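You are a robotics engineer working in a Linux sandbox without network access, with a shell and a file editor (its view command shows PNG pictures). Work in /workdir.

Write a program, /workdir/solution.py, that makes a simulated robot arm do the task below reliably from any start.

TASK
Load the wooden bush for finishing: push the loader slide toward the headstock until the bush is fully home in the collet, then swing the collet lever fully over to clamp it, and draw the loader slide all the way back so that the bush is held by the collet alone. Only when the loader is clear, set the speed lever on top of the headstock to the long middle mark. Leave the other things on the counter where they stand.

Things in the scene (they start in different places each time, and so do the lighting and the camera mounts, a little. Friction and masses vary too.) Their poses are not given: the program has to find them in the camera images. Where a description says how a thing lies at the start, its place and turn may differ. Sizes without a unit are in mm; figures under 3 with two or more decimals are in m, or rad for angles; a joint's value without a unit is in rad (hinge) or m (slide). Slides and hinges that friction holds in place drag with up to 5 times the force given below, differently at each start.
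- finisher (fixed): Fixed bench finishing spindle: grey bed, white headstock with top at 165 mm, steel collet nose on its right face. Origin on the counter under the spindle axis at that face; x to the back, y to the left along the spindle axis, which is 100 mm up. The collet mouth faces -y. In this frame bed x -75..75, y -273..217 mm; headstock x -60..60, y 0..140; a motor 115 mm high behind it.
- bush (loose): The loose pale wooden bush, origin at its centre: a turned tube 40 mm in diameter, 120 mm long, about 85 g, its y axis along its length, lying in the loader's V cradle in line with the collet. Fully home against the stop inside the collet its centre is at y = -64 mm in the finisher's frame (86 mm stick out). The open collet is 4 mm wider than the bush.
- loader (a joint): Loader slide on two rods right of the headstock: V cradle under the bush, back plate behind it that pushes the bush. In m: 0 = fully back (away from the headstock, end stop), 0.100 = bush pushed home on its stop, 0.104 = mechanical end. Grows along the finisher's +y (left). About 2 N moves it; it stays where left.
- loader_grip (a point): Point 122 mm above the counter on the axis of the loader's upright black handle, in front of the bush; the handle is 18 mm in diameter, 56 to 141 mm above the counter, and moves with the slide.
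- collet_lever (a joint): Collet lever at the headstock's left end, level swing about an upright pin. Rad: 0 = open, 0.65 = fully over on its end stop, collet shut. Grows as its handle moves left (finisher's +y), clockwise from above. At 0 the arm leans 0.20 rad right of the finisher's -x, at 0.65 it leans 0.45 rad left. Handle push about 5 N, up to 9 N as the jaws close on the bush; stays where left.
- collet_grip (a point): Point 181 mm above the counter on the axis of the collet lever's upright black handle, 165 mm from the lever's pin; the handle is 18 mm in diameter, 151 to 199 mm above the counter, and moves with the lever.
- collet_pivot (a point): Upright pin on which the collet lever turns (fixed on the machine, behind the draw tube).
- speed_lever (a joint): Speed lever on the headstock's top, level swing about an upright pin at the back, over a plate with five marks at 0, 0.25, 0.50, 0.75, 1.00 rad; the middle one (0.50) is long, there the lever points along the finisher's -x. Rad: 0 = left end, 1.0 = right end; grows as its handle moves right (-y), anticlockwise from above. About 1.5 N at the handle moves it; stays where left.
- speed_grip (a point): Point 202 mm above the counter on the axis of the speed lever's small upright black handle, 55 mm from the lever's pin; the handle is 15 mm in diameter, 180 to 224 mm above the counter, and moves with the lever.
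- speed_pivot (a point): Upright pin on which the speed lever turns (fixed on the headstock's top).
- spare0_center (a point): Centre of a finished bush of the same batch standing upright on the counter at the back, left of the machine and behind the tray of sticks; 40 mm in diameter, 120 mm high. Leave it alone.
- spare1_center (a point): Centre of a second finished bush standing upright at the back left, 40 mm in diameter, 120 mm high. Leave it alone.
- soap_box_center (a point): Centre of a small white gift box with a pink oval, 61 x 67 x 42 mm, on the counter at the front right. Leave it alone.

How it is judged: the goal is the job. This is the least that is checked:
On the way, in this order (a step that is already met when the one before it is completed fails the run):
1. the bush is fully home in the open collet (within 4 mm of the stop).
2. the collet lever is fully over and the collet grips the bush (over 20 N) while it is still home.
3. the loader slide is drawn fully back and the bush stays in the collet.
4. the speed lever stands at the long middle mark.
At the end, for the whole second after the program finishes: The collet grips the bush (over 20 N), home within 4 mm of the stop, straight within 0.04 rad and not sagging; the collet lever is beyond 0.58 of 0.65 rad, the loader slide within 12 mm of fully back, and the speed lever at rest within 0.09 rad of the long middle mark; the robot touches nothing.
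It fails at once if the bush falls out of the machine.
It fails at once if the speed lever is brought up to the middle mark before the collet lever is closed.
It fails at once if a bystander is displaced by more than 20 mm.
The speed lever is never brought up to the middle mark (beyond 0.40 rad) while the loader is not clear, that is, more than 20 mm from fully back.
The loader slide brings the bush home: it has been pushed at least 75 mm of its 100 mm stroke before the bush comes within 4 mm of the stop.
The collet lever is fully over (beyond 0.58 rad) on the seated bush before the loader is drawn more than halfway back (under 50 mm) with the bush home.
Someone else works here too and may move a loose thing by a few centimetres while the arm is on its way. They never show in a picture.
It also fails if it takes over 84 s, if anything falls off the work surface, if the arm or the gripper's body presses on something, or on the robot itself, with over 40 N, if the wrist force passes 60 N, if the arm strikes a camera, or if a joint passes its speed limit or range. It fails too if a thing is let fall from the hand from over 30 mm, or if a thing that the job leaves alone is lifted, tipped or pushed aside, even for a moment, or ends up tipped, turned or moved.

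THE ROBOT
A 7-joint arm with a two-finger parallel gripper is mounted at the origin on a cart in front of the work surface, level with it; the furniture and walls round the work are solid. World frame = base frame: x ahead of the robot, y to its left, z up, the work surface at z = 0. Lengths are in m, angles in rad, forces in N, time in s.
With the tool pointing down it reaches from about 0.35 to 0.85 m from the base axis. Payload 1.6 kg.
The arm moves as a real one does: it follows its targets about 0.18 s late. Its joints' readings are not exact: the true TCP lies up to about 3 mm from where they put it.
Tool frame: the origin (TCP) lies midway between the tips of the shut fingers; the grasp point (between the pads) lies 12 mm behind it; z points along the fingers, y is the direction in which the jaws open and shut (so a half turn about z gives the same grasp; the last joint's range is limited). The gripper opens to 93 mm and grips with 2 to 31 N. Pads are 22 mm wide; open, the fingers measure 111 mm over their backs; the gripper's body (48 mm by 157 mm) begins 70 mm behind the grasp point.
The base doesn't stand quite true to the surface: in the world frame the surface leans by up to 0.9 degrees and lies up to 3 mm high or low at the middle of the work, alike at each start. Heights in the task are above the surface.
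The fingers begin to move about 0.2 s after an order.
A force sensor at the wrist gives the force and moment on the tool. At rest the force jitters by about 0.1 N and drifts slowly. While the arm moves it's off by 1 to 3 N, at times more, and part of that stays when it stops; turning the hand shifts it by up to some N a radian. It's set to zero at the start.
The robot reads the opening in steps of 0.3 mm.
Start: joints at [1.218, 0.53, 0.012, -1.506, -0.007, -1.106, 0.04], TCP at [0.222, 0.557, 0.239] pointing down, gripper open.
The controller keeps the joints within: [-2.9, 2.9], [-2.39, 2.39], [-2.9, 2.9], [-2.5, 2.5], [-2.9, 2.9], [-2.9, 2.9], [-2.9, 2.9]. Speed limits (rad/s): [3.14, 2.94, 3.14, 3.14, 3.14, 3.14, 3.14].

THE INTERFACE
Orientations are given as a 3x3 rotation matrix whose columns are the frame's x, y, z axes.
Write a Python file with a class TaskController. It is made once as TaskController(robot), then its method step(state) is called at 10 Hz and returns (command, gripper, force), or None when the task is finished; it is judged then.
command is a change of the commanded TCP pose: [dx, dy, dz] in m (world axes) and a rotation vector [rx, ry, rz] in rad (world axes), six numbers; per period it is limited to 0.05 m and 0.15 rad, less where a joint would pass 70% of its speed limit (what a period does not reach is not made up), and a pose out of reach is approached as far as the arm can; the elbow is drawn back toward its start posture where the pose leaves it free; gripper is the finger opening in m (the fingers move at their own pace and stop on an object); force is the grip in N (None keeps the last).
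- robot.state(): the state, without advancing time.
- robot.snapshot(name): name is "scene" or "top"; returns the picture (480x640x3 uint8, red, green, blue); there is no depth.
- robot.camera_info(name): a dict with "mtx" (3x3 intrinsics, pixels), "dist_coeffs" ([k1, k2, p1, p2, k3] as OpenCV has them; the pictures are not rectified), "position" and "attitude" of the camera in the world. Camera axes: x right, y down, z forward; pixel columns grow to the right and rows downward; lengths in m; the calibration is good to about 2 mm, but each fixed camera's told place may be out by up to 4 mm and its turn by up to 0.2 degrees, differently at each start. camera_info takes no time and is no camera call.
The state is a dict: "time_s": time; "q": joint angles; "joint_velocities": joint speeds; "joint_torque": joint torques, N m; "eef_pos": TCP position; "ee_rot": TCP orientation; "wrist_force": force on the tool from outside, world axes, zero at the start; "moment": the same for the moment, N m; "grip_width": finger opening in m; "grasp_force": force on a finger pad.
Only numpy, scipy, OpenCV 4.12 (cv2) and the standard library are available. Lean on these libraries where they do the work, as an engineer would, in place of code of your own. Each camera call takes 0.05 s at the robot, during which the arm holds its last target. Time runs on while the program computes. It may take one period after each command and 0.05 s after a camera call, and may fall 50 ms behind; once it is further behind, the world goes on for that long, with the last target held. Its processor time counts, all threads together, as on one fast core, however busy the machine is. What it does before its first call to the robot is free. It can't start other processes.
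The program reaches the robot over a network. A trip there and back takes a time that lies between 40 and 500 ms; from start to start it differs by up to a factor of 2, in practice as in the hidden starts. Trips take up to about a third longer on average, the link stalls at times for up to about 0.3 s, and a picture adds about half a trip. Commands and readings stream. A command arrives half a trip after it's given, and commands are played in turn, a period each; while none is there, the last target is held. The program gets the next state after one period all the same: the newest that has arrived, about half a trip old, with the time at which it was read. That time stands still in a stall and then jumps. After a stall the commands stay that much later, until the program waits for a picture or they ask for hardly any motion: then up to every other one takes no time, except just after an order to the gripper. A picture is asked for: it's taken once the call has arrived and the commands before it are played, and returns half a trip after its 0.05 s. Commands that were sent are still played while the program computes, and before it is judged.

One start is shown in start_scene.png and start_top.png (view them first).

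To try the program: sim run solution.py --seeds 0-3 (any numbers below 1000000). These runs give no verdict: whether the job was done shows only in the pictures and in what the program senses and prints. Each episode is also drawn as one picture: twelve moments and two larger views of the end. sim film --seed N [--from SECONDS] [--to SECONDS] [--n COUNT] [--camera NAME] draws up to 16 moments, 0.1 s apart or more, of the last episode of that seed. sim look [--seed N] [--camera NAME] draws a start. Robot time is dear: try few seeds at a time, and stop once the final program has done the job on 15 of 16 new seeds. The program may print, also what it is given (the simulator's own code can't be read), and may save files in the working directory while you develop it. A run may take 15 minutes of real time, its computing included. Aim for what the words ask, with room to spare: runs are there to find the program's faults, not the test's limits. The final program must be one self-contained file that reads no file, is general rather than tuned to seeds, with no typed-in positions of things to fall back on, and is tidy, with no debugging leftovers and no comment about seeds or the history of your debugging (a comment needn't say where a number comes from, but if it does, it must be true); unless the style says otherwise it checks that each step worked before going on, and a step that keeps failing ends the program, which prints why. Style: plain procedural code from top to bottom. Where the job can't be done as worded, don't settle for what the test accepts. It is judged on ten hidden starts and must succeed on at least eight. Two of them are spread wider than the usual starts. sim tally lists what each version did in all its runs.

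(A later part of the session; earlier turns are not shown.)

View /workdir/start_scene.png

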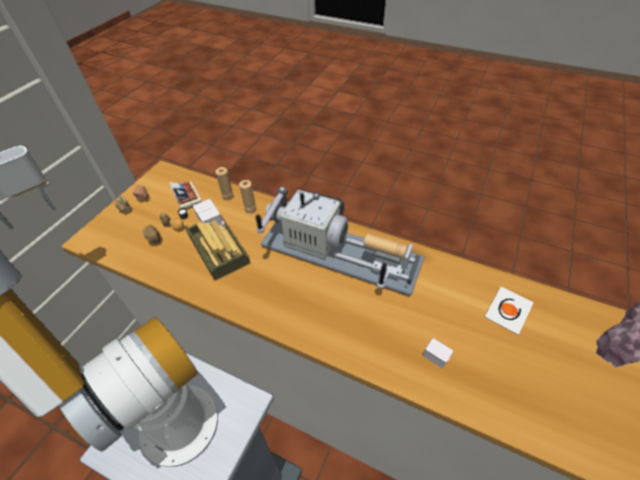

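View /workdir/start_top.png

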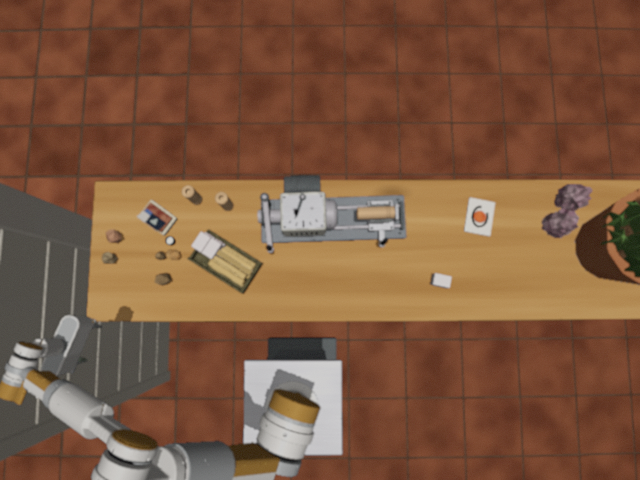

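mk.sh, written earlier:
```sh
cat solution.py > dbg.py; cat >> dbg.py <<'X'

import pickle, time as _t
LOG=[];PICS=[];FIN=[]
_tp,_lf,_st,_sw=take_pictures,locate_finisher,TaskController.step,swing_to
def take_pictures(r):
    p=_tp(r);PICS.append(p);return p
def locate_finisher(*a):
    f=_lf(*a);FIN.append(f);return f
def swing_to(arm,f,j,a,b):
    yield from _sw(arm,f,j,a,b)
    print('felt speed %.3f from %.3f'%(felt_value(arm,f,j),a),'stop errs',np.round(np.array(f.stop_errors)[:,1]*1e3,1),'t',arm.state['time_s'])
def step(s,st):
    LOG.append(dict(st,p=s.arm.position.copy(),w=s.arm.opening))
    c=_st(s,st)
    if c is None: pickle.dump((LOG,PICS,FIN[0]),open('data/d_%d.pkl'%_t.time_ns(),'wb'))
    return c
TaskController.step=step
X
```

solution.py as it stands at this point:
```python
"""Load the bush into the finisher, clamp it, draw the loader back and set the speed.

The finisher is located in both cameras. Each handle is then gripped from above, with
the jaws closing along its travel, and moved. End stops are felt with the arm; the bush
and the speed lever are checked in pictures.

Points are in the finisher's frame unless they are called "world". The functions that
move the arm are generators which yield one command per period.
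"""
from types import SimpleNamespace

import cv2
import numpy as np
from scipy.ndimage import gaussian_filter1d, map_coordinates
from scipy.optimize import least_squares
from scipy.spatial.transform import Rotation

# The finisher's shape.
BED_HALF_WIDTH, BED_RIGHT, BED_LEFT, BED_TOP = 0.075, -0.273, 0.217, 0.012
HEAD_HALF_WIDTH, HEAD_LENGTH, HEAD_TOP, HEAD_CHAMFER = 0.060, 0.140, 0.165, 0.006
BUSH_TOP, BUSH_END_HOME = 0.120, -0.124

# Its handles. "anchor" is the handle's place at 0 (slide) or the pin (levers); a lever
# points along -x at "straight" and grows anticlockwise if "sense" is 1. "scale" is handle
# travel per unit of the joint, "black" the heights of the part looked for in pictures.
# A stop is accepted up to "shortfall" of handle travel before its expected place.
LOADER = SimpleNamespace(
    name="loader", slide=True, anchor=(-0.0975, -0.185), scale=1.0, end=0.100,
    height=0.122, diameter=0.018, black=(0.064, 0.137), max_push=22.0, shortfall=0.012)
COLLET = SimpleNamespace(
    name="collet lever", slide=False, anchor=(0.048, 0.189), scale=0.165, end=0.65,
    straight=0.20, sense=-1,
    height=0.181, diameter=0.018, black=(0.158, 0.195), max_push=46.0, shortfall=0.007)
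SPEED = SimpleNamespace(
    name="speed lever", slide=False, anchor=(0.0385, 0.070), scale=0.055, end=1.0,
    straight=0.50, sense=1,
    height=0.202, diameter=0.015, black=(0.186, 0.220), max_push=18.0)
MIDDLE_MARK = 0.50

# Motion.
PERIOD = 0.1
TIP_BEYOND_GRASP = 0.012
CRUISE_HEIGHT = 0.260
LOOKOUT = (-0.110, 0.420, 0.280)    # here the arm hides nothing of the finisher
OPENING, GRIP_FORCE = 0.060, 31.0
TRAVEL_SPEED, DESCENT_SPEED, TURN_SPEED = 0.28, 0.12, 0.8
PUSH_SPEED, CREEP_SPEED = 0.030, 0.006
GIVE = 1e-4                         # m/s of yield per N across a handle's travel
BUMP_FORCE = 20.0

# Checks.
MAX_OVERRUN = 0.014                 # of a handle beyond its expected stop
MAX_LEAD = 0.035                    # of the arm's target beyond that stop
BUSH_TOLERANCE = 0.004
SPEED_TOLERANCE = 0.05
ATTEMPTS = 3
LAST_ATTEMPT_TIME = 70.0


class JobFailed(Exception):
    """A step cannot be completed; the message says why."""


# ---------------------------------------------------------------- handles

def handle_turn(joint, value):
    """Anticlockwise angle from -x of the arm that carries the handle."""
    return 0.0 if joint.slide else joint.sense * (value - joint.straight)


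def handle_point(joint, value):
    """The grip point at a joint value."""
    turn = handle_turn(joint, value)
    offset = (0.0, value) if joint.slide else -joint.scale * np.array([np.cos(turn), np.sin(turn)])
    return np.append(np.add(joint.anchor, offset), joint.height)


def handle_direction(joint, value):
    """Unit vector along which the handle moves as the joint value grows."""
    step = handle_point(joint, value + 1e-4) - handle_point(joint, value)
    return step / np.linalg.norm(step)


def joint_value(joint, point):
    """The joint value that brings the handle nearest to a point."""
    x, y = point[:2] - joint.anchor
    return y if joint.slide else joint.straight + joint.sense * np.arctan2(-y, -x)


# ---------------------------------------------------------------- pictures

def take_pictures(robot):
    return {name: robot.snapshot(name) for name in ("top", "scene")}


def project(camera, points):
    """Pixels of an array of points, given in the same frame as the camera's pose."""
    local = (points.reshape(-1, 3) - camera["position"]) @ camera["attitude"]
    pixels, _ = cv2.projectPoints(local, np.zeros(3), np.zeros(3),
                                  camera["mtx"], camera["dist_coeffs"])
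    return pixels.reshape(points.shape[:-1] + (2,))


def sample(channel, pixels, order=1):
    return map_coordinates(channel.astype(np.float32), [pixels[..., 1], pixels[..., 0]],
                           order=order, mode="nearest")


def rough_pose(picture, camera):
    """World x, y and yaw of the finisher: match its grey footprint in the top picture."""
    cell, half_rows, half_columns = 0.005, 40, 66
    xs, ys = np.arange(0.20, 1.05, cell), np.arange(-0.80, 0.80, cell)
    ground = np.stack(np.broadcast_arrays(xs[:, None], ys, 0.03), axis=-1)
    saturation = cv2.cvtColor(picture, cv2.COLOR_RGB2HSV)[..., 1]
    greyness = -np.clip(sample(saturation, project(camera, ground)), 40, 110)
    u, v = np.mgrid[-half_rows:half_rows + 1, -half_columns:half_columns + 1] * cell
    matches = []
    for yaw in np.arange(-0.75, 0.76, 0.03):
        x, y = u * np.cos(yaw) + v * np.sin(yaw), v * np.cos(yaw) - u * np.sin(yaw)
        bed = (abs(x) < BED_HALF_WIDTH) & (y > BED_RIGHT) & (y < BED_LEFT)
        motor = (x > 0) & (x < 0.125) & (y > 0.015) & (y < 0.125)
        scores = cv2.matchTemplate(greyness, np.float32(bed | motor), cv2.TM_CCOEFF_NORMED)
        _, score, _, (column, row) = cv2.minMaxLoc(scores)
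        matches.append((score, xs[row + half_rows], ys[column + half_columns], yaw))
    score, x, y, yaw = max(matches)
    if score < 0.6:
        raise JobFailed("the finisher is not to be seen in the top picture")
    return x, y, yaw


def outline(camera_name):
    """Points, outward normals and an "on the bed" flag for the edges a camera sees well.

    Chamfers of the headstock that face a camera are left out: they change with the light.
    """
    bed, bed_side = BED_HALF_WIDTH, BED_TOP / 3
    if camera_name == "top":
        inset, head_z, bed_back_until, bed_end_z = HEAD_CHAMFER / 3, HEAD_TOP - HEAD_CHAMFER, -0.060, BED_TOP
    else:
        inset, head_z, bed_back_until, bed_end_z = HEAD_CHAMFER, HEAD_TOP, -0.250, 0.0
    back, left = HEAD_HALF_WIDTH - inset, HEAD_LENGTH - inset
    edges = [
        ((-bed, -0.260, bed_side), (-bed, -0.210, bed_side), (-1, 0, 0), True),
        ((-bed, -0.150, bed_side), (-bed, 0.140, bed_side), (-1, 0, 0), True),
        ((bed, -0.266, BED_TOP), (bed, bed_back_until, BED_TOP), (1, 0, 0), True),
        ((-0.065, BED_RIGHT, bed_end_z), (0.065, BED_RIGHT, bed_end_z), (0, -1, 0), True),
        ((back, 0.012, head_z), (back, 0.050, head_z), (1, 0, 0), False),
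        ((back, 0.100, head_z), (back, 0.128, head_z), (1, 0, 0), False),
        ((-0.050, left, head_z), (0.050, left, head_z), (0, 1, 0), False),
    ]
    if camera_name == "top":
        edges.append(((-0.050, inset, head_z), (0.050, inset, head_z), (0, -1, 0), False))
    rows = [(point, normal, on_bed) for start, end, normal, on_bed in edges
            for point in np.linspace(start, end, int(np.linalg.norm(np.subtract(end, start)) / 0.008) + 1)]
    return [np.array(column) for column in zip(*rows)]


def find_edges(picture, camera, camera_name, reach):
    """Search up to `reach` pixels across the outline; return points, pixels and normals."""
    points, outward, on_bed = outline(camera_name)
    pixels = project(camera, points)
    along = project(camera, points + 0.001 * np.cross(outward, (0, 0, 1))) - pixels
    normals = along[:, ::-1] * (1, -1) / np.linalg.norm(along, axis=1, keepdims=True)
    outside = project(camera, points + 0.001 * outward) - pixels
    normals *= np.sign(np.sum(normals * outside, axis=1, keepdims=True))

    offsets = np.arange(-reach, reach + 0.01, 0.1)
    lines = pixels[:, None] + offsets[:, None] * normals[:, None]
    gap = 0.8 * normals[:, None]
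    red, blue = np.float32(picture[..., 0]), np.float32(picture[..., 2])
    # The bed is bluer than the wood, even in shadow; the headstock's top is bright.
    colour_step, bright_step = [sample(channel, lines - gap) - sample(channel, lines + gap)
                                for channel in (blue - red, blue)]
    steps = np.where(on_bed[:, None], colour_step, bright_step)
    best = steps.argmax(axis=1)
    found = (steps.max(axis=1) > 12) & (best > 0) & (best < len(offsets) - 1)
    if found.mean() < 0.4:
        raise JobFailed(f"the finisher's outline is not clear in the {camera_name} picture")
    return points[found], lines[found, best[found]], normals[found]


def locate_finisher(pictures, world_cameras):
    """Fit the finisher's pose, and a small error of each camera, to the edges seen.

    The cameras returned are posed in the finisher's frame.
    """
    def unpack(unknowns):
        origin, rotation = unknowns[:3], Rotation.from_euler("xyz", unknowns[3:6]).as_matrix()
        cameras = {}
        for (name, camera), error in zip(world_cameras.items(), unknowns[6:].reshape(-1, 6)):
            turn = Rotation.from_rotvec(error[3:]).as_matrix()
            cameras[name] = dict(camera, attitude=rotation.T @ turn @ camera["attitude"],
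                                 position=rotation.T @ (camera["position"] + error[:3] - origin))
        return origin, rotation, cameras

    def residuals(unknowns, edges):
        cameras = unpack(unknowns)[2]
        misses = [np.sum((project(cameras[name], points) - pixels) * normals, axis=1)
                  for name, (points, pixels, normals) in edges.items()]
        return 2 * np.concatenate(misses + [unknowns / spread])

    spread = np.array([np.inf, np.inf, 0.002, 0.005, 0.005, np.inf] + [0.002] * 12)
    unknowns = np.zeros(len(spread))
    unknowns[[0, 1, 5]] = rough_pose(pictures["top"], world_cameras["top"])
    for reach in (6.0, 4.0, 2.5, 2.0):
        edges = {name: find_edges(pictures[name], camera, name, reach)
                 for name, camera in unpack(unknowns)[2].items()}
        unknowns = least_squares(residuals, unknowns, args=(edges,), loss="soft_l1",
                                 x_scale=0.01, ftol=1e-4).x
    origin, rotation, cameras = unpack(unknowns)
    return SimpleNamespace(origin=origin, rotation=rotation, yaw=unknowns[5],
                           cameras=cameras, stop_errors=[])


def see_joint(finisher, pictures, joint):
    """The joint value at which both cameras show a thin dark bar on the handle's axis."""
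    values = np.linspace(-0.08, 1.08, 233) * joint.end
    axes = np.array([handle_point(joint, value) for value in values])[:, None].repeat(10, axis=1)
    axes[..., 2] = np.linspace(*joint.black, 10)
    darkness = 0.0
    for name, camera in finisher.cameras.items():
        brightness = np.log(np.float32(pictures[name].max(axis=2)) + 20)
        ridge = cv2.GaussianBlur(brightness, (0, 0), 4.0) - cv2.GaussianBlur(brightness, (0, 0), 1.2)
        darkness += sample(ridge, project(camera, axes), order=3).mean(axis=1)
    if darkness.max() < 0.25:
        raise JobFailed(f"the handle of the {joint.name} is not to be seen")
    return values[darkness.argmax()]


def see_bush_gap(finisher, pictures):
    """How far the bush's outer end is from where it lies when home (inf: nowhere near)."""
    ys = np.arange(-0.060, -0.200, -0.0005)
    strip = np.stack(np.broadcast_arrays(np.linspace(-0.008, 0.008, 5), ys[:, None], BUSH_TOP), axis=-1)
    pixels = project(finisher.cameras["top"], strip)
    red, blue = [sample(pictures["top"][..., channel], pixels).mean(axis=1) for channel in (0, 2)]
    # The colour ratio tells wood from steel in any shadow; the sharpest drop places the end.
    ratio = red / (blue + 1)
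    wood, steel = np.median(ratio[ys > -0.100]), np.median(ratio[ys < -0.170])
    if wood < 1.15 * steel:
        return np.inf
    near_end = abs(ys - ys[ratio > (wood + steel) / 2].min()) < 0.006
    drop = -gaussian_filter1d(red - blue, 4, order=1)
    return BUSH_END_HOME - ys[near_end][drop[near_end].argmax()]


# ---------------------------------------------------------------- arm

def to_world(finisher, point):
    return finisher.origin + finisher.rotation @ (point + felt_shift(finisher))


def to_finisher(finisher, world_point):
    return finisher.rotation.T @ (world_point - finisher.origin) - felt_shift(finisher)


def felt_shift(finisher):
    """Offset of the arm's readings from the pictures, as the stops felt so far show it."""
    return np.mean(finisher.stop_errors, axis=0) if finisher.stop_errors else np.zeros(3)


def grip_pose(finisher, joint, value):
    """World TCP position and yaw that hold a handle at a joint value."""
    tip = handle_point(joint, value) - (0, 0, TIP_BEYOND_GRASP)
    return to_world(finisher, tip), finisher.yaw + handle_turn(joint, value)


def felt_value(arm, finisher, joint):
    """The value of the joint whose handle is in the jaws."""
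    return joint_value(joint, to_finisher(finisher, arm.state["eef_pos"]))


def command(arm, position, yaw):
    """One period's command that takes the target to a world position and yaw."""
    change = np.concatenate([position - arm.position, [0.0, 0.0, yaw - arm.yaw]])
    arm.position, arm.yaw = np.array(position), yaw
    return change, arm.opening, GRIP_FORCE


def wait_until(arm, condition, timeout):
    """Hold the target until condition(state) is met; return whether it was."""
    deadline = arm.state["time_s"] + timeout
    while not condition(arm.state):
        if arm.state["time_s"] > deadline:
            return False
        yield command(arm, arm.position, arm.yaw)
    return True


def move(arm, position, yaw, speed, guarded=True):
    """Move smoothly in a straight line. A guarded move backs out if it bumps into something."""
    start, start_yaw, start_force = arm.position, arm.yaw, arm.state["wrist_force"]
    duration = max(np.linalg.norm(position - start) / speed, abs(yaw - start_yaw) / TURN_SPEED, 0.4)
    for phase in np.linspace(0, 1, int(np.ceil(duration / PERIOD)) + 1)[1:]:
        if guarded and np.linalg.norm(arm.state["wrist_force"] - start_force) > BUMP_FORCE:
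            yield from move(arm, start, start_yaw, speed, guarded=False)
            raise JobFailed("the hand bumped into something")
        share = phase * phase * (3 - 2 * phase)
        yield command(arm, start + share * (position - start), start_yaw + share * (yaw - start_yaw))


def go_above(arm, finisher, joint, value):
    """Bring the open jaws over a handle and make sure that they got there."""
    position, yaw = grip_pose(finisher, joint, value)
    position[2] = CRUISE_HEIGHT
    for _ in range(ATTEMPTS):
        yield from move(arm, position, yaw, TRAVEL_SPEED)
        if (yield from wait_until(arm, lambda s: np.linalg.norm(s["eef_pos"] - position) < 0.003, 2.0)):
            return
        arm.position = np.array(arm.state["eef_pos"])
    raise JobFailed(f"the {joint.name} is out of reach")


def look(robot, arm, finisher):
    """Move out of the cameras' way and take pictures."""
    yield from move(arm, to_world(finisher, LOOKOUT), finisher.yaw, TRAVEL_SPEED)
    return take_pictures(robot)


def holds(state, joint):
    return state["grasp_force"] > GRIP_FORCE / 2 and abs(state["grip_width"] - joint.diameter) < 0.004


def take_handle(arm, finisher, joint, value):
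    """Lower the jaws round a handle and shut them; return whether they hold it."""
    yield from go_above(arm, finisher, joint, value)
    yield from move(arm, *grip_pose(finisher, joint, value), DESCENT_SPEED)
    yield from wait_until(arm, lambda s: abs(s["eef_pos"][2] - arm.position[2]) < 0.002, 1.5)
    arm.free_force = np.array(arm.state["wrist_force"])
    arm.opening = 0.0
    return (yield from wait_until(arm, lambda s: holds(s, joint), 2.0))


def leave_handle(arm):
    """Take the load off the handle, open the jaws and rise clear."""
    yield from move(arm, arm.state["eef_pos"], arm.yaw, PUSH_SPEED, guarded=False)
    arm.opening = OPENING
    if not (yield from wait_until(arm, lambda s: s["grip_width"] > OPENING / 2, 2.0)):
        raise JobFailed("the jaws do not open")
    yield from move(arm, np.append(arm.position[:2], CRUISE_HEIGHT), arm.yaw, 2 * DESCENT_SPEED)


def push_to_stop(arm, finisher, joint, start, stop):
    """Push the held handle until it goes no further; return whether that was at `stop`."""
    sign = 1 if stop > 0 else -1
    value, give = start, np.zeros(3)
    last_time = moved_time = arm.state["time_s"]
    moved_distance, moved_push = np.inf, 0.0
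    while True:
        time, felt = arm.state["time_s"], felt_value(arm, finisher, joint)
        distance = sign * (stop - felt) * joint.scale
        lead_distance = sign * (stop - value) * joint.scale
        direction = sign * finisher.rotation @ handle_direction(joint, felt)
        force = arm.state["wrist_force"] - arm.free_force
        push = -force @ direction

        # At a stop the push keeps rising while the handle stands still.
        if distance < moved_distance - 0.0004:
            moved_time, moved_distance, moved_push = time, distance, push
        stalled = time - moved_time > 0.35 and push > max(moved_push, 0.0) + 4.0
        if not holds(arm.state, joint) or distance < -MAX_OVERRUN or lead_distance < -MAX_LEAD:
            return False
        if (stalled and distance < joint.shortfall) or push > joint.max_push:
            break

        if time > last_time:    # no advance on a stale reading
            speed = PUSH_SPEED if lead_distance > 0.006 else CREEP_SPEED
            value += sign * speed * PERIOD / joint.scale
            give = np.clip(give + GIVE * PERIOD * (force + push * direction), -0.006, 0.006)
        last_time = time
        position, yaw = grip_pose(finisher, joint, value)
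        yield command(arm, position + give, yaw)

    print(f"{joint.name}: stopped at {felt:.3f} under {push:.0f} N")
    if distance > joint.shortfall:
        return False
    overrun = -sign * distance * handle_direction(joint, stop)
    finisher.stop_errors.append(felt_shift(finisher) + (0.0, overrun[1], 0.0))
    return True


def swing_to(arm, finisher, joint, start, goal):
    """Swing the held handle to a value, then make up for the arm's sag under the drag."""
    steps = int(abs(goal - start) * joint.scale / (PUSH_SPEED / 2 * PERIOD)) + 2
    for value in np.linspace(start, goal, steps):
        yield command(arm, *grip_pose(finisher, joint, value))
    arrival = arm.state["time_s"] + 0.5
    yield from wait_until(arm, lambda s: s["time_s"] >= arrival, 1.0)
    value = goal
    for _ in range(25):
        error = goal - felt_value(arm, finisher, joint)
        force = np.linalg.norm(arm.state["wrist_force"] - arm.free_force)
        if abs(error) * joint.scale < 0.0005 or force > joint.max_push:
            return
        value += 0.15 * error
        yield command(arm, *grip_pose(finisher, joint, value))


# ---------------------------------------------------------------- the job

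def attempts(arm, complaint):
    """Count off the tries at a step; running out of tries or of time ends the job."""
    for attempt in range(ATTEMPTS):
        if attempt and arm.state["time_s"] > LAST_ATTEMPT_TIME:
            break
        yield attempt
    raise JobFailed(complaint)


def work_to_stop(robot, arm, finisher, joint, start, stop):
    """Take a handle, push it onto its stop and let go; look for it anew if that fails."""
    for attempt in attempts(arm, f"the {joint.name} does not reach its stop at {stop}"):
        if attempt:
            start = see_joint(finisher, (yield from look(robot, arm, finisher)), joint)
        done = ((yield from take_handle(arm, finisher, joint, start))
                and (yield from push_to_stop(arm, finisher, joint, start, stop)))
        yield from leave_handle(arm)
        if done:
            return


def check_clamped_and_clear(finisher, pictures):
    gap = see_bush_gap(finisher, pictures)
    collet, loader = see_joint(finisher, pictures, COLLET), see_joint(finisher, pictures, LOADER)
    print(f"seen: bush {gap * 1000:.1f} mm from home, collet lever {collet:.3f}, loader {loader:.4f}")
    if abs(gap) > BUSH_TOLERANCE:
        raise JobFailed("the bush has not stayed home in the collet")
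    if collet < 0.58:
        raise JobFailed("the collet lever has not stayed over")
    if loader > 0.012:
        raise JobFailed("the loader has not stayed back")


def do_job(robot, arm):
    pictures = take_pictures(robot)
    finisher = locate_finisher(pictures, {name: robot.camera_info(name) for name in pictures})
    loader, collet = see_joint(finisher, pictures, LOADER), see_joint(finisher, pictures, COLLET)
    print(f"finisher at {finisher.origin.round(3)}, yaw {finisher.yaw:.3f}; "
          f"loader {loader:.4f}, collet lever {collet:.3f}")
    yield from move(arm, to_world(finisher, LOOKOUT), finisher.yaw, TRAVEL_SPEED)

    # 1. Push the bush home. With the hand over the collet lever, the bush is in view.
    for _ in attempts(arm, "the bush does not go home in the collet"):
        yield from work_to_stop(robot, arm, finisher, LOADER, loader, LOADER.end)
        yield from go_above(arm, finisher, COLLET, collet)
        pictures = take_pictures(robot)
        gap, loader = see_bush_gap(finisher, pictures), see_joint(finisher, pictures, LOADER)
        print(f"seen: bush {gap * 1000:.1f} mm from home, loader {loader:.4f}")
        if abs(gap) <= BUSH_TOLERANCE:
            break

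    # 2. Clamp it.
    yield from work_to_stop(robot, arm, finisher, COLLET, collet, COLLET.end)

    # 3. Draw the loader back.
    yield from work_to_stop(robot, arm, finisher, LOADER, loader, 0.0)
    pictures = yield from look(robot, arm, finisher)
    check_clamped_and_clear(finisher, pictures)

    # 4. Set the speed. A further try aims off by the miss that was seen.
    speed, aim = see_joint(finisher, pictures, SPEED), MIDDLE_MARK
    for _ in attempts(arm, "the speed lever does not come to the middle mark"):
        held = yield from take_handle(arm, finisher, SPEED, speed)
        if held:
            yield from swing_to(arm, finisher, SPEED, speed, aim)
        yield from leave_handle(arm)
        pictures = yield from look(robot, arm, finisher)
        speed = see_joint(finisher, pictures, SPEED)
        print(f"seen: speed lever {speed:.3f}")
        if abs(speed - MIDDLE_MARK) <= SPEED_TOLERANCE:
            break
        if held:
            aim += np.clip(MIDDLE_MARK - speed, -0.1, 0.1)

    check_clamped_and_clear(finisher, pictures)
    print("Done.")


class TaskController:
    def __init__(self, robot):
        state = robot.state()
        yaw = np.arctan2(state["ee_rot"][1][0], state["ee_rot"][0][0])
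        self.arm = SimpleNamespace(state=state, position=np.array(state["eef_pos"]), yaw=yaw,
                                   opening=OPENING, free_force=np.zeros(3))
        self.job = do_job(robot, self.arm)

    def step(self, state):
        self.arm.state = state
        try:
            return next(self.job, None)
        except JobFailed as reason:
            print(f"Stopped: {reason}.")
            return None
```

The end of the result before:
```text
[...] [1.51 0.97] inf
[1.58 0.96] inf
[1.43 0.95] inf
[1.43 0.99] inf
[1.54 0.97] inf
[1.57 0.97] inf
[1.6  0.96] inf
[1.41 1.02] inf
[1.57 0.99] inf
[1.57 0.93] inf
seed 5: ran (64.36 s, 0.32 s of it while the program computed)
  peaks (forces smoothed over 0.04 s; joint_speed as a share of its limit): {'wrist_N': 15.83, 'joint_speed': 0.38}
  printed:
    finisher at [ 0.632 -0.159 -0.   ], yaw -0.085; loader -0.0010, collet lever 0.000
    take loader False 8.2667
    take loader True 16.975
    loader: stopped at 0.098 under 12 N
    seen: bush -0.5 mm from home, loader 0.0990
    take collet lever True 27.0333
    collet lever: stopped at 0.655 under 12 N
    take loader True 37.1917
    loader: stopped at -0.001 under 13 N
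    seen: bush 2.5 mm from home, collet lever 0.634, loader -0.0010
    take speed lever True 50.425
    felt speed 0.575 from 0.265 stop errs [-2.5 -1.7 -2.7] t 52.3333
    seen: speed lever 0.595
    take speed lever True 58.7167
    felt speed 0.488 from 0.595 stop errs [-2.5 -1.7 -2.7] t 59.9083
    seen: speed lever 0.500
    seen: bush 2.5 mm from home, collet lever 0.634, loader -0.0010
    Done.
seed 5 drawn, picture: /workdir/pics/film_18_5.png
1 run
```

```bash
cd /workdir; cat > t10.py <<'E'
import solution as S,numpy as np,pickle,glob,cv2
rows=[]
for fn in sorted(glob.glob('data/d_*'))[-3:]:
    L,P,f=pickle.load(open(fn,'rb'));T=[]
    a,b=P[-4 if len(P)>4 else 1],P[-1]
    for n,z,x0 in(('top',.12,-.003),('scene',.115,-.016)):
        g=np.stack(np.broadcast_arrays(x0+np.arange(.025,-.025,-.0002)[:,None],np.arange(-.03,-.17,-.0002),z),-1);m=S.project(f.cameras[n],g).astype(np.float32)
        im=np.vstack([cv2.remap(p[n],m,None,cv2.INTER_CUBIC)[...,::-1] for p in(a,b)]).copy();cv2.line(im,(470,0),(470,500),(0,255,0));T.append(im)
    rows.append(np.hstack(T))
cv2.imwrite('o.png',np.vstack(rows))
E
python3 t10.py
```

View /workdir/o.png

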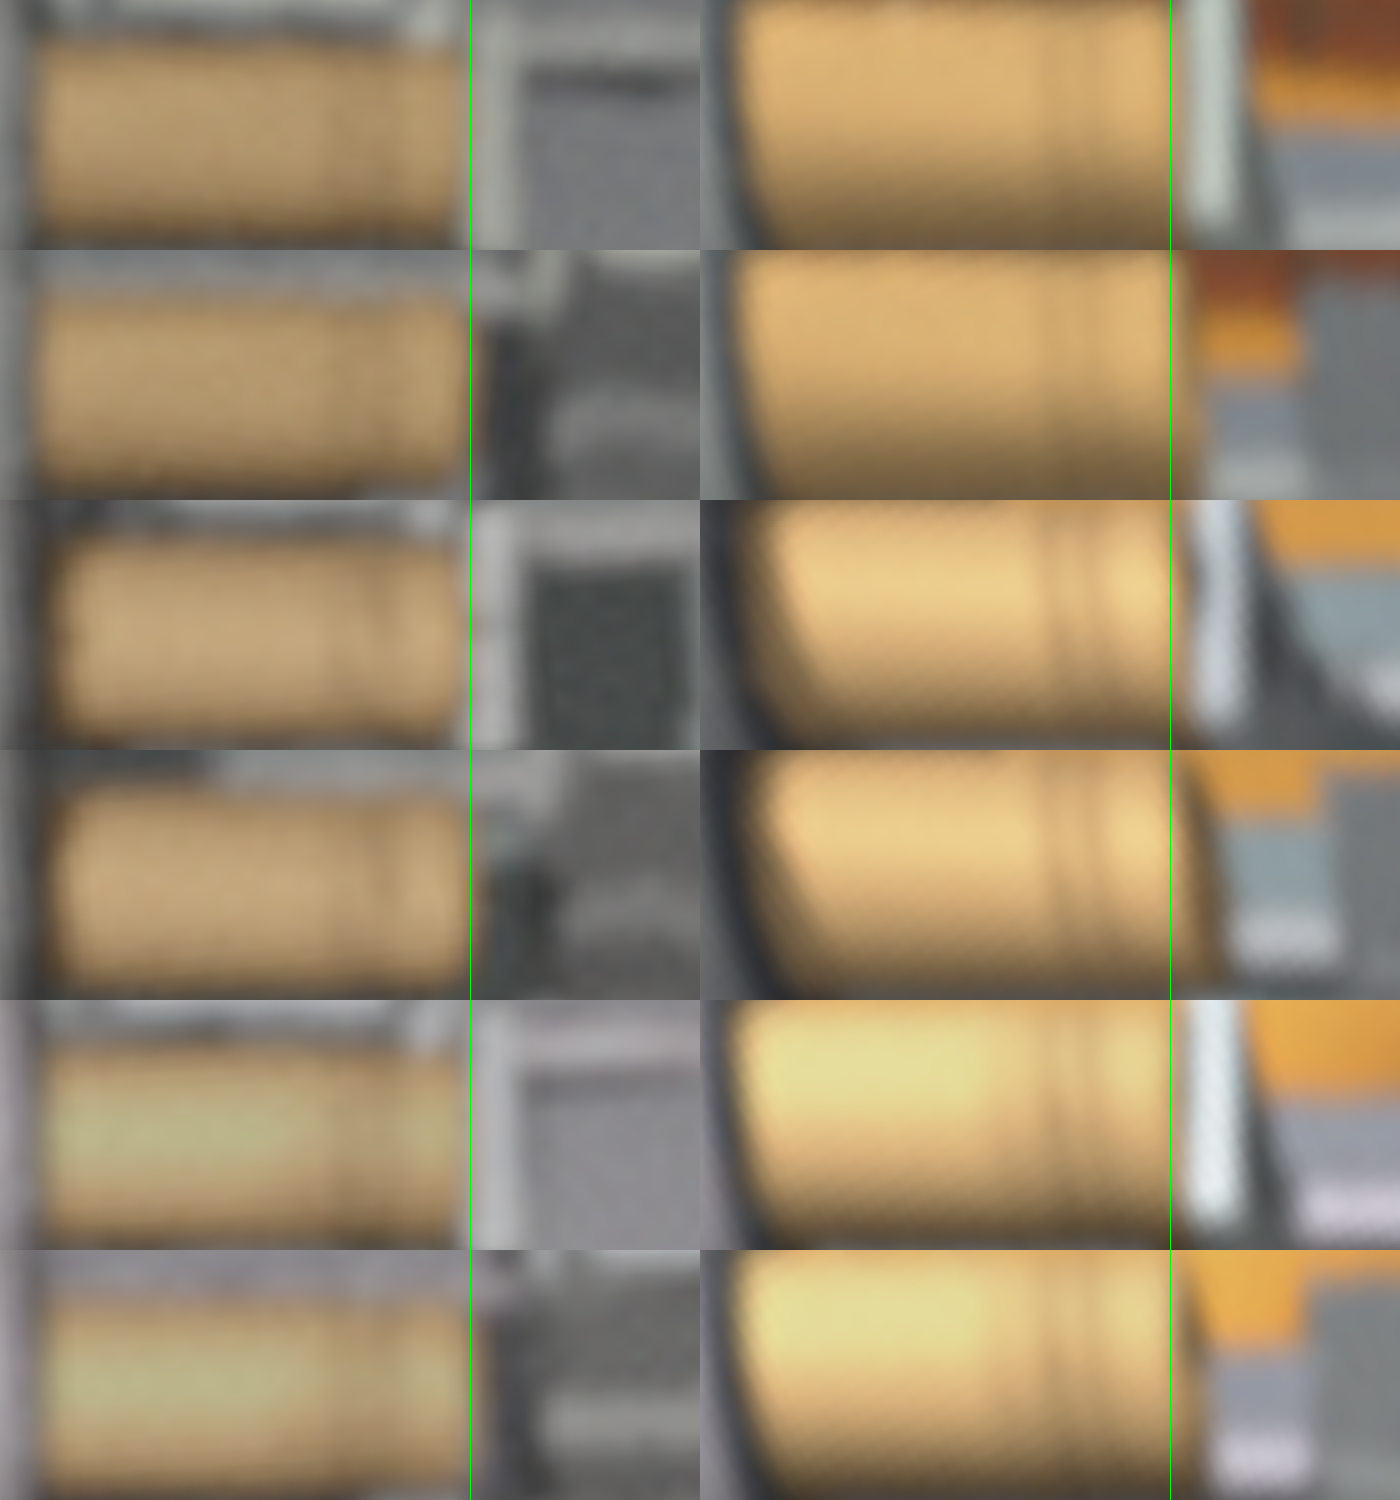

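```bash
cd /workdir; sed -i 's/^BUSH_TOLERANCE = 0.004$/BUSH_TOLERANCE = 0.005              # includes the error of reading it from a picture/' solution.py; sim run solution.py --seeds 100-107
```

```text
seed 100: ran (45.97 s, 0.23 s of it while the program computed)
  peaks (forces smoothed over 0.04 s; joint_speed as a share of its limit): {'wrist_N': 15.08, 'joint_speed': 0.4}
  printed:
    finisher at [ 0.609 -0.196  0.001], yaw -0.151; loader 0.0005, collet lever 0.091
    loader: stopped at 0.103 under 10 N
    seen: bush -1.5 mm from home, loader 0.0995
    collet lever: stopped at 0.659 under 12 N
    loader: stopped at -0.001 under 7 N
    seen: bush 0.0 mm from home, collet lever 0.627, loader 0.0005
    seen: speed lever 0.500
    seen: bush 0.0 mm from home, collet lever 0.627, loader 0.0005
    Done.
seed 101: ran (46.51 s, 0.23 s of it while the program computed)
  peaks (forces smoothed over 0.04 s; joint_speed as a share of its limit): {'wrist_N': 19.27, 'joint_speed': 0.4}
  printed:
    finisher at [ 0.63  -0.182  0.   ], yaw 0.001; loader 0.0005, collet lever 0.140
    loader: stopped at 0.097 under 14 N
    seen: bush -1.5 mm from home, loader 0.0995
    collet lever: stopped at 0.661 under 16 N
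    loader: stopped at -0.001 under 13 N
    seen: bush 1.5 mm from home, collet lever 0.644, loader 0.0005
    seen: speed lever 0.505
    seen: bush 1.5 mm from home, collet lever 0.644, loader 0.0005
    Done.
seed 102: ran (47.59 s, 0.23 s of it while the program computed)
  peaks (forces smoothed over 0.04 s; joint_speed as a share of its limit): {'wrist_N': 24.23, 'joint_speed': 0.43}
  printed:
    finisher at [ 0.545 -0.267  0.001], yaw -0.093; loader -0.0005, collet lever 0.133
    loader: stopped at 0.097 under 19 N
    seen: bush -3.0 mm from home, loader 0.0980
    collet lever: stopped at 0.663 under 13 N
    loader: stopped at -0.001 under 13 N
    seen: bush -0.5 mm from home, collet lever 0.624, loader -0.0005
    seen: speed lever 0.535
    seen: bush -0.5 mm from home, collet lever 0.624, loader -0.0005
    Done.
seed 103: ran (47.5 s, 0.24 s of it while the program computed)
  peaks (forces smoothed over 0.04 s; joint_speed as a share of its limit): {'wrist_N': 20.41, 'joint_speed': 0.45}
  printed:
    finisher at [ 0.545 -0.215  0.   ], yaw 0.071; loader 0.0000, collet lever 0.094
    loader: stopped at 0.101 under 13 N
    seen: bush -1.0 mm from home, loader 0.0995
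    collet lever: stopped at 0.666 under 11 N
    loader: stopped at -0.001 under 9 N
    seen: bush 0.5 mm from home, collet lever 0.627, loader 0.0000
    seen: speed lever 0.520
    seen: bush 1.0 mm from home, collet lever 0.627, loader 0.0000
    Done.
seed 104: ran (44.18 s, 0.29 s of it while the program computed)
  peaks (forces smoothed over 0.04 s; joint_speed as a share of its limit): {'wrist_N': 14.48, 'joint_speed': 0.41}
  printed:
    finisher at [ 0.62  -0.104 -0.001], yaw -0.125; loader -0.0005, collet lever 0.085
    loader: stopped at 0.099 under 10 N
    seen: bush -2.0 mm from home, loader 0.0995
    collet lever: stopped at 0.668 under 10 N
    loader: stopped at -0.002 under 10 N
    seen: bush -0.5 mm from home, collet lever 0.631, loader -0.0005
    seen: speed lever 0.505
    seen: bush -0.5 mm from home, collet lever 0.631, loader -0.0005
    Done.
seed 105: ran (47.47 s, 0.23 s of it while the program computed)
  peaks (forces smoothed over 0.04 s; joint_speed as a share of its limit): {'wrist_N': 17.72, 'joint_speed': 0.4}
  printed:
    finisher at [ 0.646 -0.124  0.001], yaw -0.024; loader -0.0005, collet lever 0.078
    loader: stopped at 0.099 under 15 N
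    seen: bush -2.0 mm from home, loader 0.0995
    collet lever: stopped at 0.668 under 12 N
    loader: stopped at -0.002 under 15 N
    seen: bush -0.5 mm from home, collet lever 0.627, loader -0.0005
    seen: speed lever 0.510
    seen: bush -0.5 mm from home, collet lever 0.627, loader -0.0005
    Done.
seed 106: ran (47.33 s, 0.27 s of it while the program computed)
  peaks (forces smoothed over 0.04 s; joint_speed as a share of its limit): {'wrist_N': 23.25, 'joint_speed': 0.43}
  printed:
    finisher at [ 0.551 -0.248  0.   ], yaw -0.036; loader 0.0010, collet lever 0.042
    loader: stopped at 0.100 under 17 N
    seen: bush -1.5 mm from home, loader 0.1005
    collet lever: stopped at 0.665 under 11 N
    loader: stopped at -0.001 under 11 N
    seen: bush -1.0 mm from home, collet lever 0.637, loader 0.0010
    seen: speed lever 0.510
    seen: bush -1.0 mm from home, collet lever 0.637, loader 0.0010
    Done.
seed 107: ran (48.16 s, 0.23 s of it while the program computed)
  peaks (forces smoothed over 0.04 s; joint_speed as a share of its limit): {'wrist_N': 21.47, 'joint_speed': 0.42}
  printed:
    finisher at [ 0.538 -0.286  0.001], yaw 0.036; loader 0.0010, collet lever 0.020
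    loader: stopped at 0.101 under 15 N
    seen: bush -2.0 mm from home, loader 0.1005
    collet lever: stopped at 0.656 under 12 N
    loader: stopped at -0.001 under 14 N
    seen: bush 0.0 mm from home, collet lever 0.637, loader 0.0010
    seen: speed lever 0.510
    seen: bush 0.0 mm from home, collet lever 0.637, loader 0.0010
    Done.
seed 100 drawn, picture: /workdir/pics/film_26_100.png
seed 101 drawn, picture: /workdir/pics/film_26_101.png
seed 102 drawn, picture: /workdir/pics/film_26_102.png
seed 103 drawn, picture: /workdir/pics/film_26_103.png
seed 104 drawn, picture: /workdir/pics/film_26_104.png
seed 105 drawn, picture: /workdir/pics/film_26_105.png
seed 106 drawn, picture: /workdir/pics/film_26_106.png
seed 107 drawn, picture: /workdir/pics/film_26_107.png
8 run
```

```bash
cd /workdir; sim run solution.py --seeds 108-115; sim tally; python3 - <<'E'
import cv2,glob,numpy as np
T=[]
for s in range(100,116):
    im=cv2.imread(sorted(glob.glob(f'pics/film_*_{s}.png'))[-1]);t=im[675+150:675+300,200:450]
    T.append(cv2.resize(t,None,fx=1.8,fy=1.8,interpolation=cv2.INTER_CUBIC))
cv2.imwrite('o.png',np.vstack([np.hstack(T[i:i+4]) for i in range(0,16,4)]))
E
```

View /workdir/o.png

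```text
seed 108: ran (45.84 s, 0.23 s of it while the program computed)
  peaks (forces smoothed over 0.04 s; joint_speed as a share of its limit): {'wrist_N': 15.69, 'joint_speed': 0.41}
  printed:
    finisher at [ 0.593 -0.25   0.001], yaw -0.068; loader 0.0000, collet lever 0.052
    loader: stopped at 0.102 under 11 N
    seen: bush -2.0 mm from home, loader 0.0995
    collet lever: stopped at 0.678 under 10 N
    loader: stopped at -0.002 under 9 N
    seen: bush 0.5 mm from home, collet lever 0.624, loader 0.0000
    seen: speed lever 0.520
    seen: bush 0.5 mm from home, collet lever 0.624, loader 0.0000
    Done.
seed 109: ran (47.38 s, 0.23 s of it while the program computed)
  peaks (forces smoothed over 0.04 s; joint_speed as a share of its limit): {'wrist_N': 19.57, 'joint_speed': 0.41}
  printed:
    finisher at [ 0.617 -0.164 -0.   ], yaw -0.072; loader -0.0005, collet lever 0.072
    loader: stopped at 0.097 under 17 N
    seen: bush -1.5 mm from home, loader 0.0990
    collet lever: stopped at 0.661 under 11 N
    loader: stopped at -0.001 under 15 N
    seen: bush 0.0 mm from home, collet lever 0.627, loader -0.0005
    seen: speed lever 0.515
    seen: bush 0.0 mm from home, collet lever 0.627, loader -0.0005
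    Done.
seed 110: ran (47.39 s, 0.23 s of it while the program computed)
  peaks (forces smoothed over 0.04 s; joint_speed as a share of its limit): {'wrist_N': 17.4, 'joint_speed': 0.41}
  printed:
    finisher at [ 0.591 -0.242  0.001], yaw -0.028; loader -0.0005, collet lever -0.003
    loader: stopped at 0.098 under 14 N
    seen: bush -0.5 mm from home, loader 0.0985
    collet lever: stopped at 0.666 under 10 N
    loader: stopped at -0.001 under 12 N
    seen: bush 0.5 mm from home, collet lever 0.624, loader -0.0005
    seen: speed lever 0.530
    seen: bush 0.5 mm from home, collet lever 0.624, loader -0.0005
    Done.
seed 111: ran (47.45 s, 0.23 s of it while the program computed)
  peaks (forces smoothed over 0.04 s; joint_speed as a share of its limit): {'wrist_N': 18.82, 'joint_speed': 0.43}
  printed:
    finisher at [ 0.586 -0.118  0.001], yaw 0.017; loader 0.0005, collet lever 0.029
    loader: stopped at 0.101 under 14 N
    seen: bush -1.5 mm from home, loader 0.1005
    collet lever: stopped at 0.661 under 12 N
    loader: stopped at -0.001 under 14 N
    seen: bush 0.5 mm from home, collet lever 0.644, loader 0.0005
    seen: speed lever 0.505
    seen: bush 0.5 mm from home, collet lever 0.640, loader 0.0005
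    Done.
seed 112: ran (48.11 s, 0.27 s of it while the program computed)
  peaks (forces smoothed over 0.04 s; joint_speed as a share of its limit): {'wrist_N': 16.87, 'joint_speed': 0.42}
  printed:
    finisher at [ 0.595 -0.141  0.   ], yaw -0.157; loader -0.0015, collet lever 0.036
    loader: stopped at 0.097 under 14 N
    seen: bush -2.0 mm from home, loader 0.0980
    collet lever: stopped at 0.653 under 11 N
    loader: stopped at -0.000 under 12 N
    seen: bush 0.5 mm from home, collet lever 0.634, loader -0.0015
    seen: speed lever 0.520
    seen: bush 0.5 mm from home, collet lever 0.634, loader -0.0015
    Done.
seed 113: ran (46.09 s, 0.23 s of it while the program computed)
  peaks (forces smoothed over 0.04 s; joint_speed as a share of its limit): {'wrist_N': 17.53, 'joint_speed': 0.41}
  printed:
    finisher at [ 0.551 -0.295  0.   ], yaw 0.003; loader 0.0005, collet lever 0.000
    loader: stopped at 0.097 under 10 N
    seen: bush -2.5 mm from home, loader 0.1000
    collet lever: stopped at 0.665 under 11 N
    loader: stopped at -0.001 under 8 N
    seen: bush 0.0 mm from home, collet lever 0.634, loader 0.0005
    seen: speed lever 0.515
    seen: bush 0.0 mm from home, collet lever 0.634, loader 0.0005
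    Done.
seed 114: ran (47.03 s, 0.26 s of it while the program computed)
  peaks (forces smoothed over 0.04 s; joint_speed as a share of its limit): {'wrist_N': 18.58, 'joint_speed': 0.4}
  printed:
    finisher at [ 0.602 -0.235  0.001], yaw 0.029; loader 0.0000, collet lever 0.124
    loader: stopped at 0.096 under 15 N
    seen: bush -1.5 mm from home, loader 0.1000
    collet lever: stopped at 0.676 under 10 N
    loader: stopped at -0.002 under 13 N
    seen: bush 1.0 mm from home, collet lever 0.627, loader 0.0000
    seen: speed lever 0.515
    seen: bush 1.0 mm from home, collet lever 0.631, loader 0.0000
    Done.
seed 115: ran (48.42 s, 0.31 s of it while the program computed)
  peaks (forces smoothed over 0.04 s; joint_speed as a share of its limit): {'wrist_N': 17.56, 'joint_speed': 0.42}
  printed:
    finisher at [ 0.6   -0.123  0.   ], yaw 0.059; loader -0.0005, collet lever 0.023
    loader: stopped at 0.101 under 14 N
    seen: bush -1.5 mm from home, loader 0.0990
    collet lever: stopped at 0.657 under 11 N
    loader: stopped at -0.001 under 13 N
    seen: bush 0.0 mm from home, collet lever 0.637, loader -0.0005
    seen: speed lever 0.515
    seen: bush 0.0 mm from home, collet lever 0.634, loader -0.0005
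    Done.
seed 108 drawn, picture: /workdir/pics/film_34_108.png
seed 109 drawn, picture: /workdir/pics/film_34_109.png
seed 110 drawn, picture: /workdir/pics/film_34_110.png
seed 111 drawn, picture: /workdir/pics/film_34_111.png
seed 112 drawn, picture: /workdir/pics/film_34_112.png
seed 113 drawn, picture: /workdir/pics/film_34_113.png
seed 114 drawn, picture: /workdir/pics/film_34_114.png
seed 115 drawn, picture: /workdir/pics/film_34_115.png
8 run
version 1, grab.py: 12 runs, on seeds 0-11; peak wrist force 0 N, highest fall 0 mm, largest shift of a thing to be left alone 0 mm
version 2, p1.py: 1 runs, on seeds 0; peak wrist force 39 N, highest fall 0 mm, largest shift of a thing to be left alone 0 mm
version 3, dbg.py: 4 runs, on seeds 1-4; peak wrist force 25 N, highest fall 0 mm, largest shift of a thing to be left alone 0 mm
version 4, fault.py: 1 runs, on seeds 5; peak wrist force 16 N, highest fall 0 mm, largest shift of a thing to be left alone 0 mm
version 5, solution.py as it stands: 16 runs, on seeds 100-115; peak wrist force 24 N, highest fall 0 mm, largest shift of a thing to be left alone 0 mm
```

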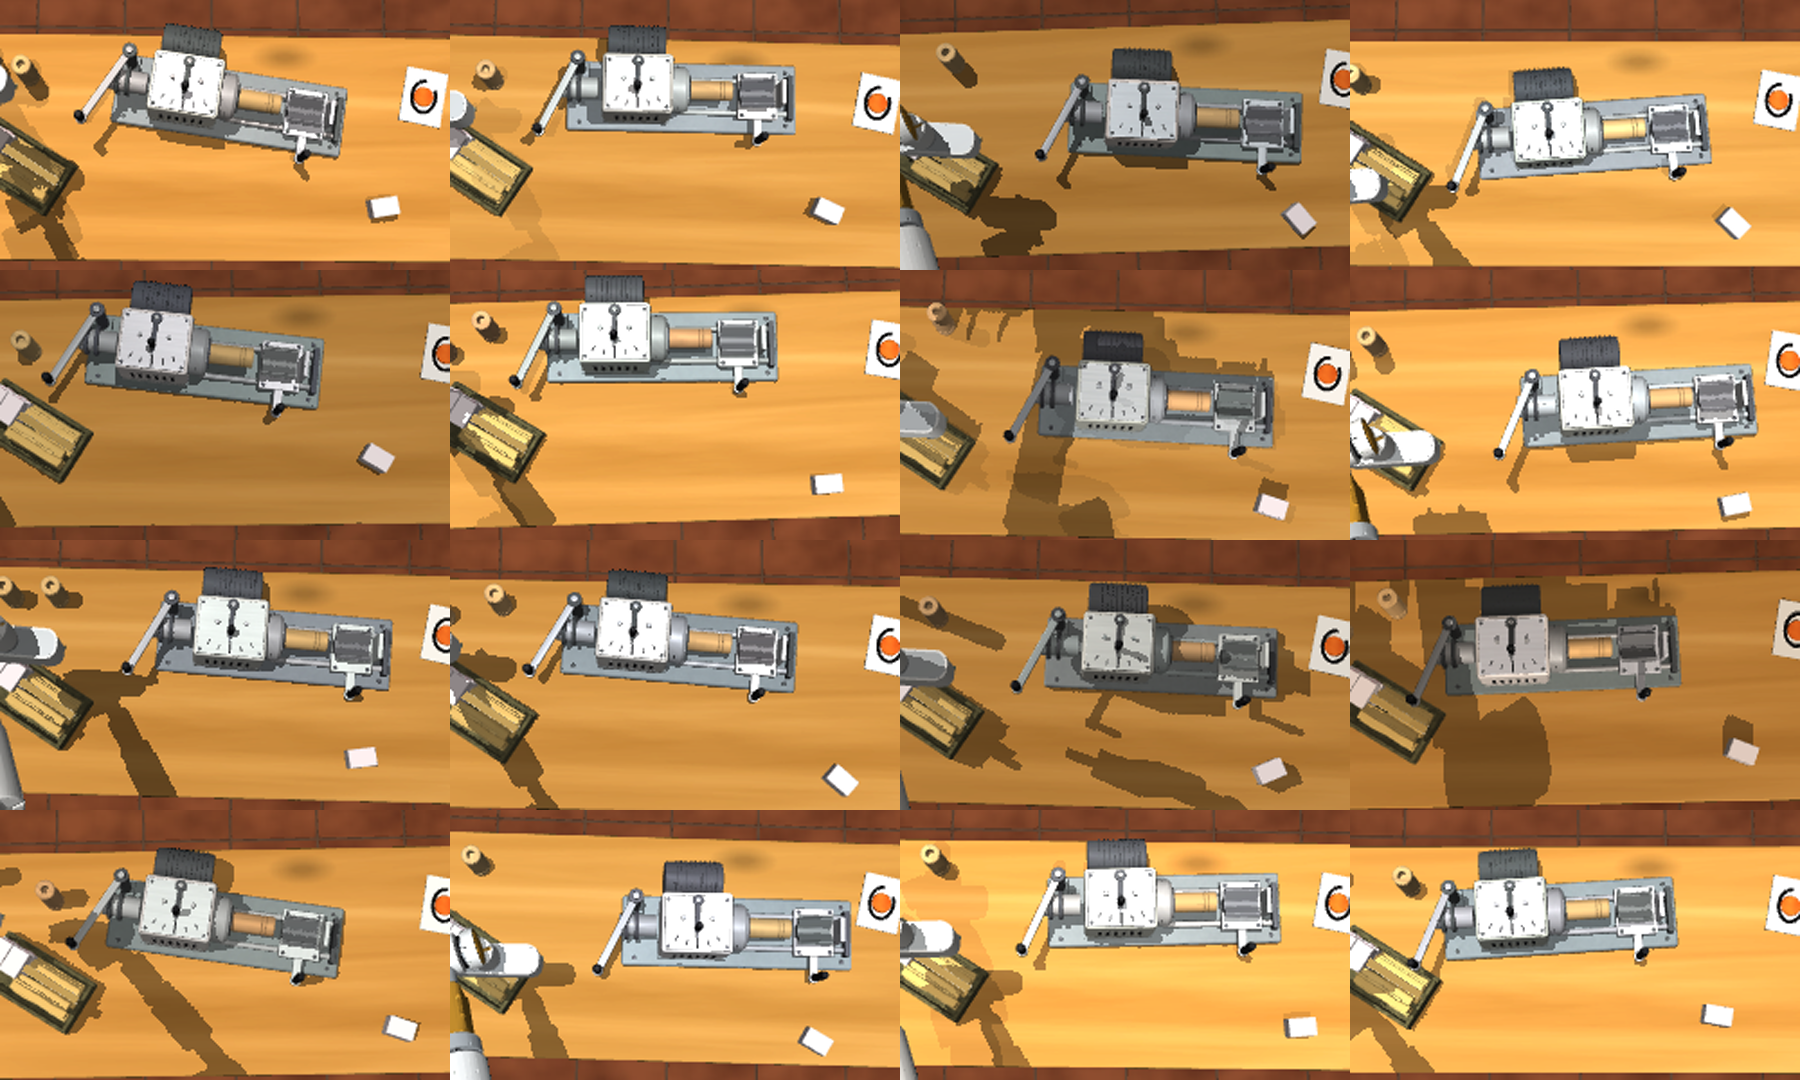

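```bash
cd /workdir; rm -rf t[0-9]*.py v.py vp.py lg.py an.py per.py p1.py dbg.py fault.py grab.py mk.sh fits.pkl o.png f.png all_*.png z_*.png data __pycache__; ls; sed -n 15,60p solution.py; grep -niE "seed|debug|pickle|open\(" solution.py; sim tally | tail -1
```

```text
pics
solution.py
start_scene.png
start_top.png
from scipy.optimize import least_squares
from scipy.spatial.transform import Rotation

# The finisher's shape.
BED_HALF_WIDTH, BED_RIGHT, BED_LEFT, BED_TOP = 0.075, -0.273, 0.217, 0.012
HEAD_HALF_WIDTH, HEAD_LENGTH, HEAD_TOP, HEAD_CHAMFER = 0.060, 0.140, 0.165, 0.006
BUSH_TOP, BUSH_END_HOME = 0.120, -0.124

# Its handles. "anchor" is the handle's place at 0 (slide) or the pin (levers); a lever
# points along -x at "straight" and grows anticlockwise if "sense" is 1. "scale" is handle
# travel per unit of the joint, "black" the heights of the part looked for in pictures.
# A stop is accepted up to "shortfall" of handle travel before its expected place.
LOADER = SimpleNamespace(
    name="loader", slide=True, anchor=(-0.0975, -0.185), scale=1.0, end=0.100,
    height=0.122, diameter=0.018, black=(0.064, 0.137), max_push=22.0, shortfall=0.012)
COLLET = SimpleNamespace(
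    name="collet lever", slide=False, anchor=(0.048, 0.189), scale=0.165, end=0.65,
    straight=0.20, sense=-1,
    height=0.181, diameter=0.018, black=(0.158, 0.195), max_push=46.0, shortfall=0.007)
SPEED = SimpleNamespace(
    name="speed lever", slide=False, anchor=(0.0385, 0.070), scale=0.055, end=1.0,
    straight=0.50, sense=1,
    height=0.202, diameter=0.015, black=(0.186, 0.220), max_push=18.0)
MIDDLE_MARK = 0.50

# Motion.
PERIOD = 0.1
TIP_BEYOND_GRASP = 0.012
CRUISE_HEIGHT = 0.260
LOOKOUT = (-0.110, 0.420, 0.280)    # here the arm hides nothing of the finisher
OPENING, GRIP_FORCE = 0.060, 31.0
TRAVEL_SPEED, DESCENT_SPEED, TURN_SPEED = 0.28, 0.12, 0.8
PUSH_SPEED, CREEP_SPEED = 0.030, 0.006
GIVE = 1e-4                         # m/s of yield per N across a handle's travel
BUMP_FORCE = 20.0

# Checks.
MAX_OVERRUN = 0.014                 # of a handle beyond its expected stop
MAX_LEAD = 0.035                    # of the arm's target beyond that stop
BUSH_TOLERANCE = 0.005              # includes the error of reading it from a picture
SPEED_TOLERANCE = 0.05
ATTEMPTS = 3
LAST_ATTEMPT_TIME = 70.0


class JobFailed(Exception):
version 5, solution.py as it stands: 16 runs, on seeds 100-115; peak wrist force 24 N, highest fall 0 mm, largest shift of a thing to be left alone 0 mm
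```

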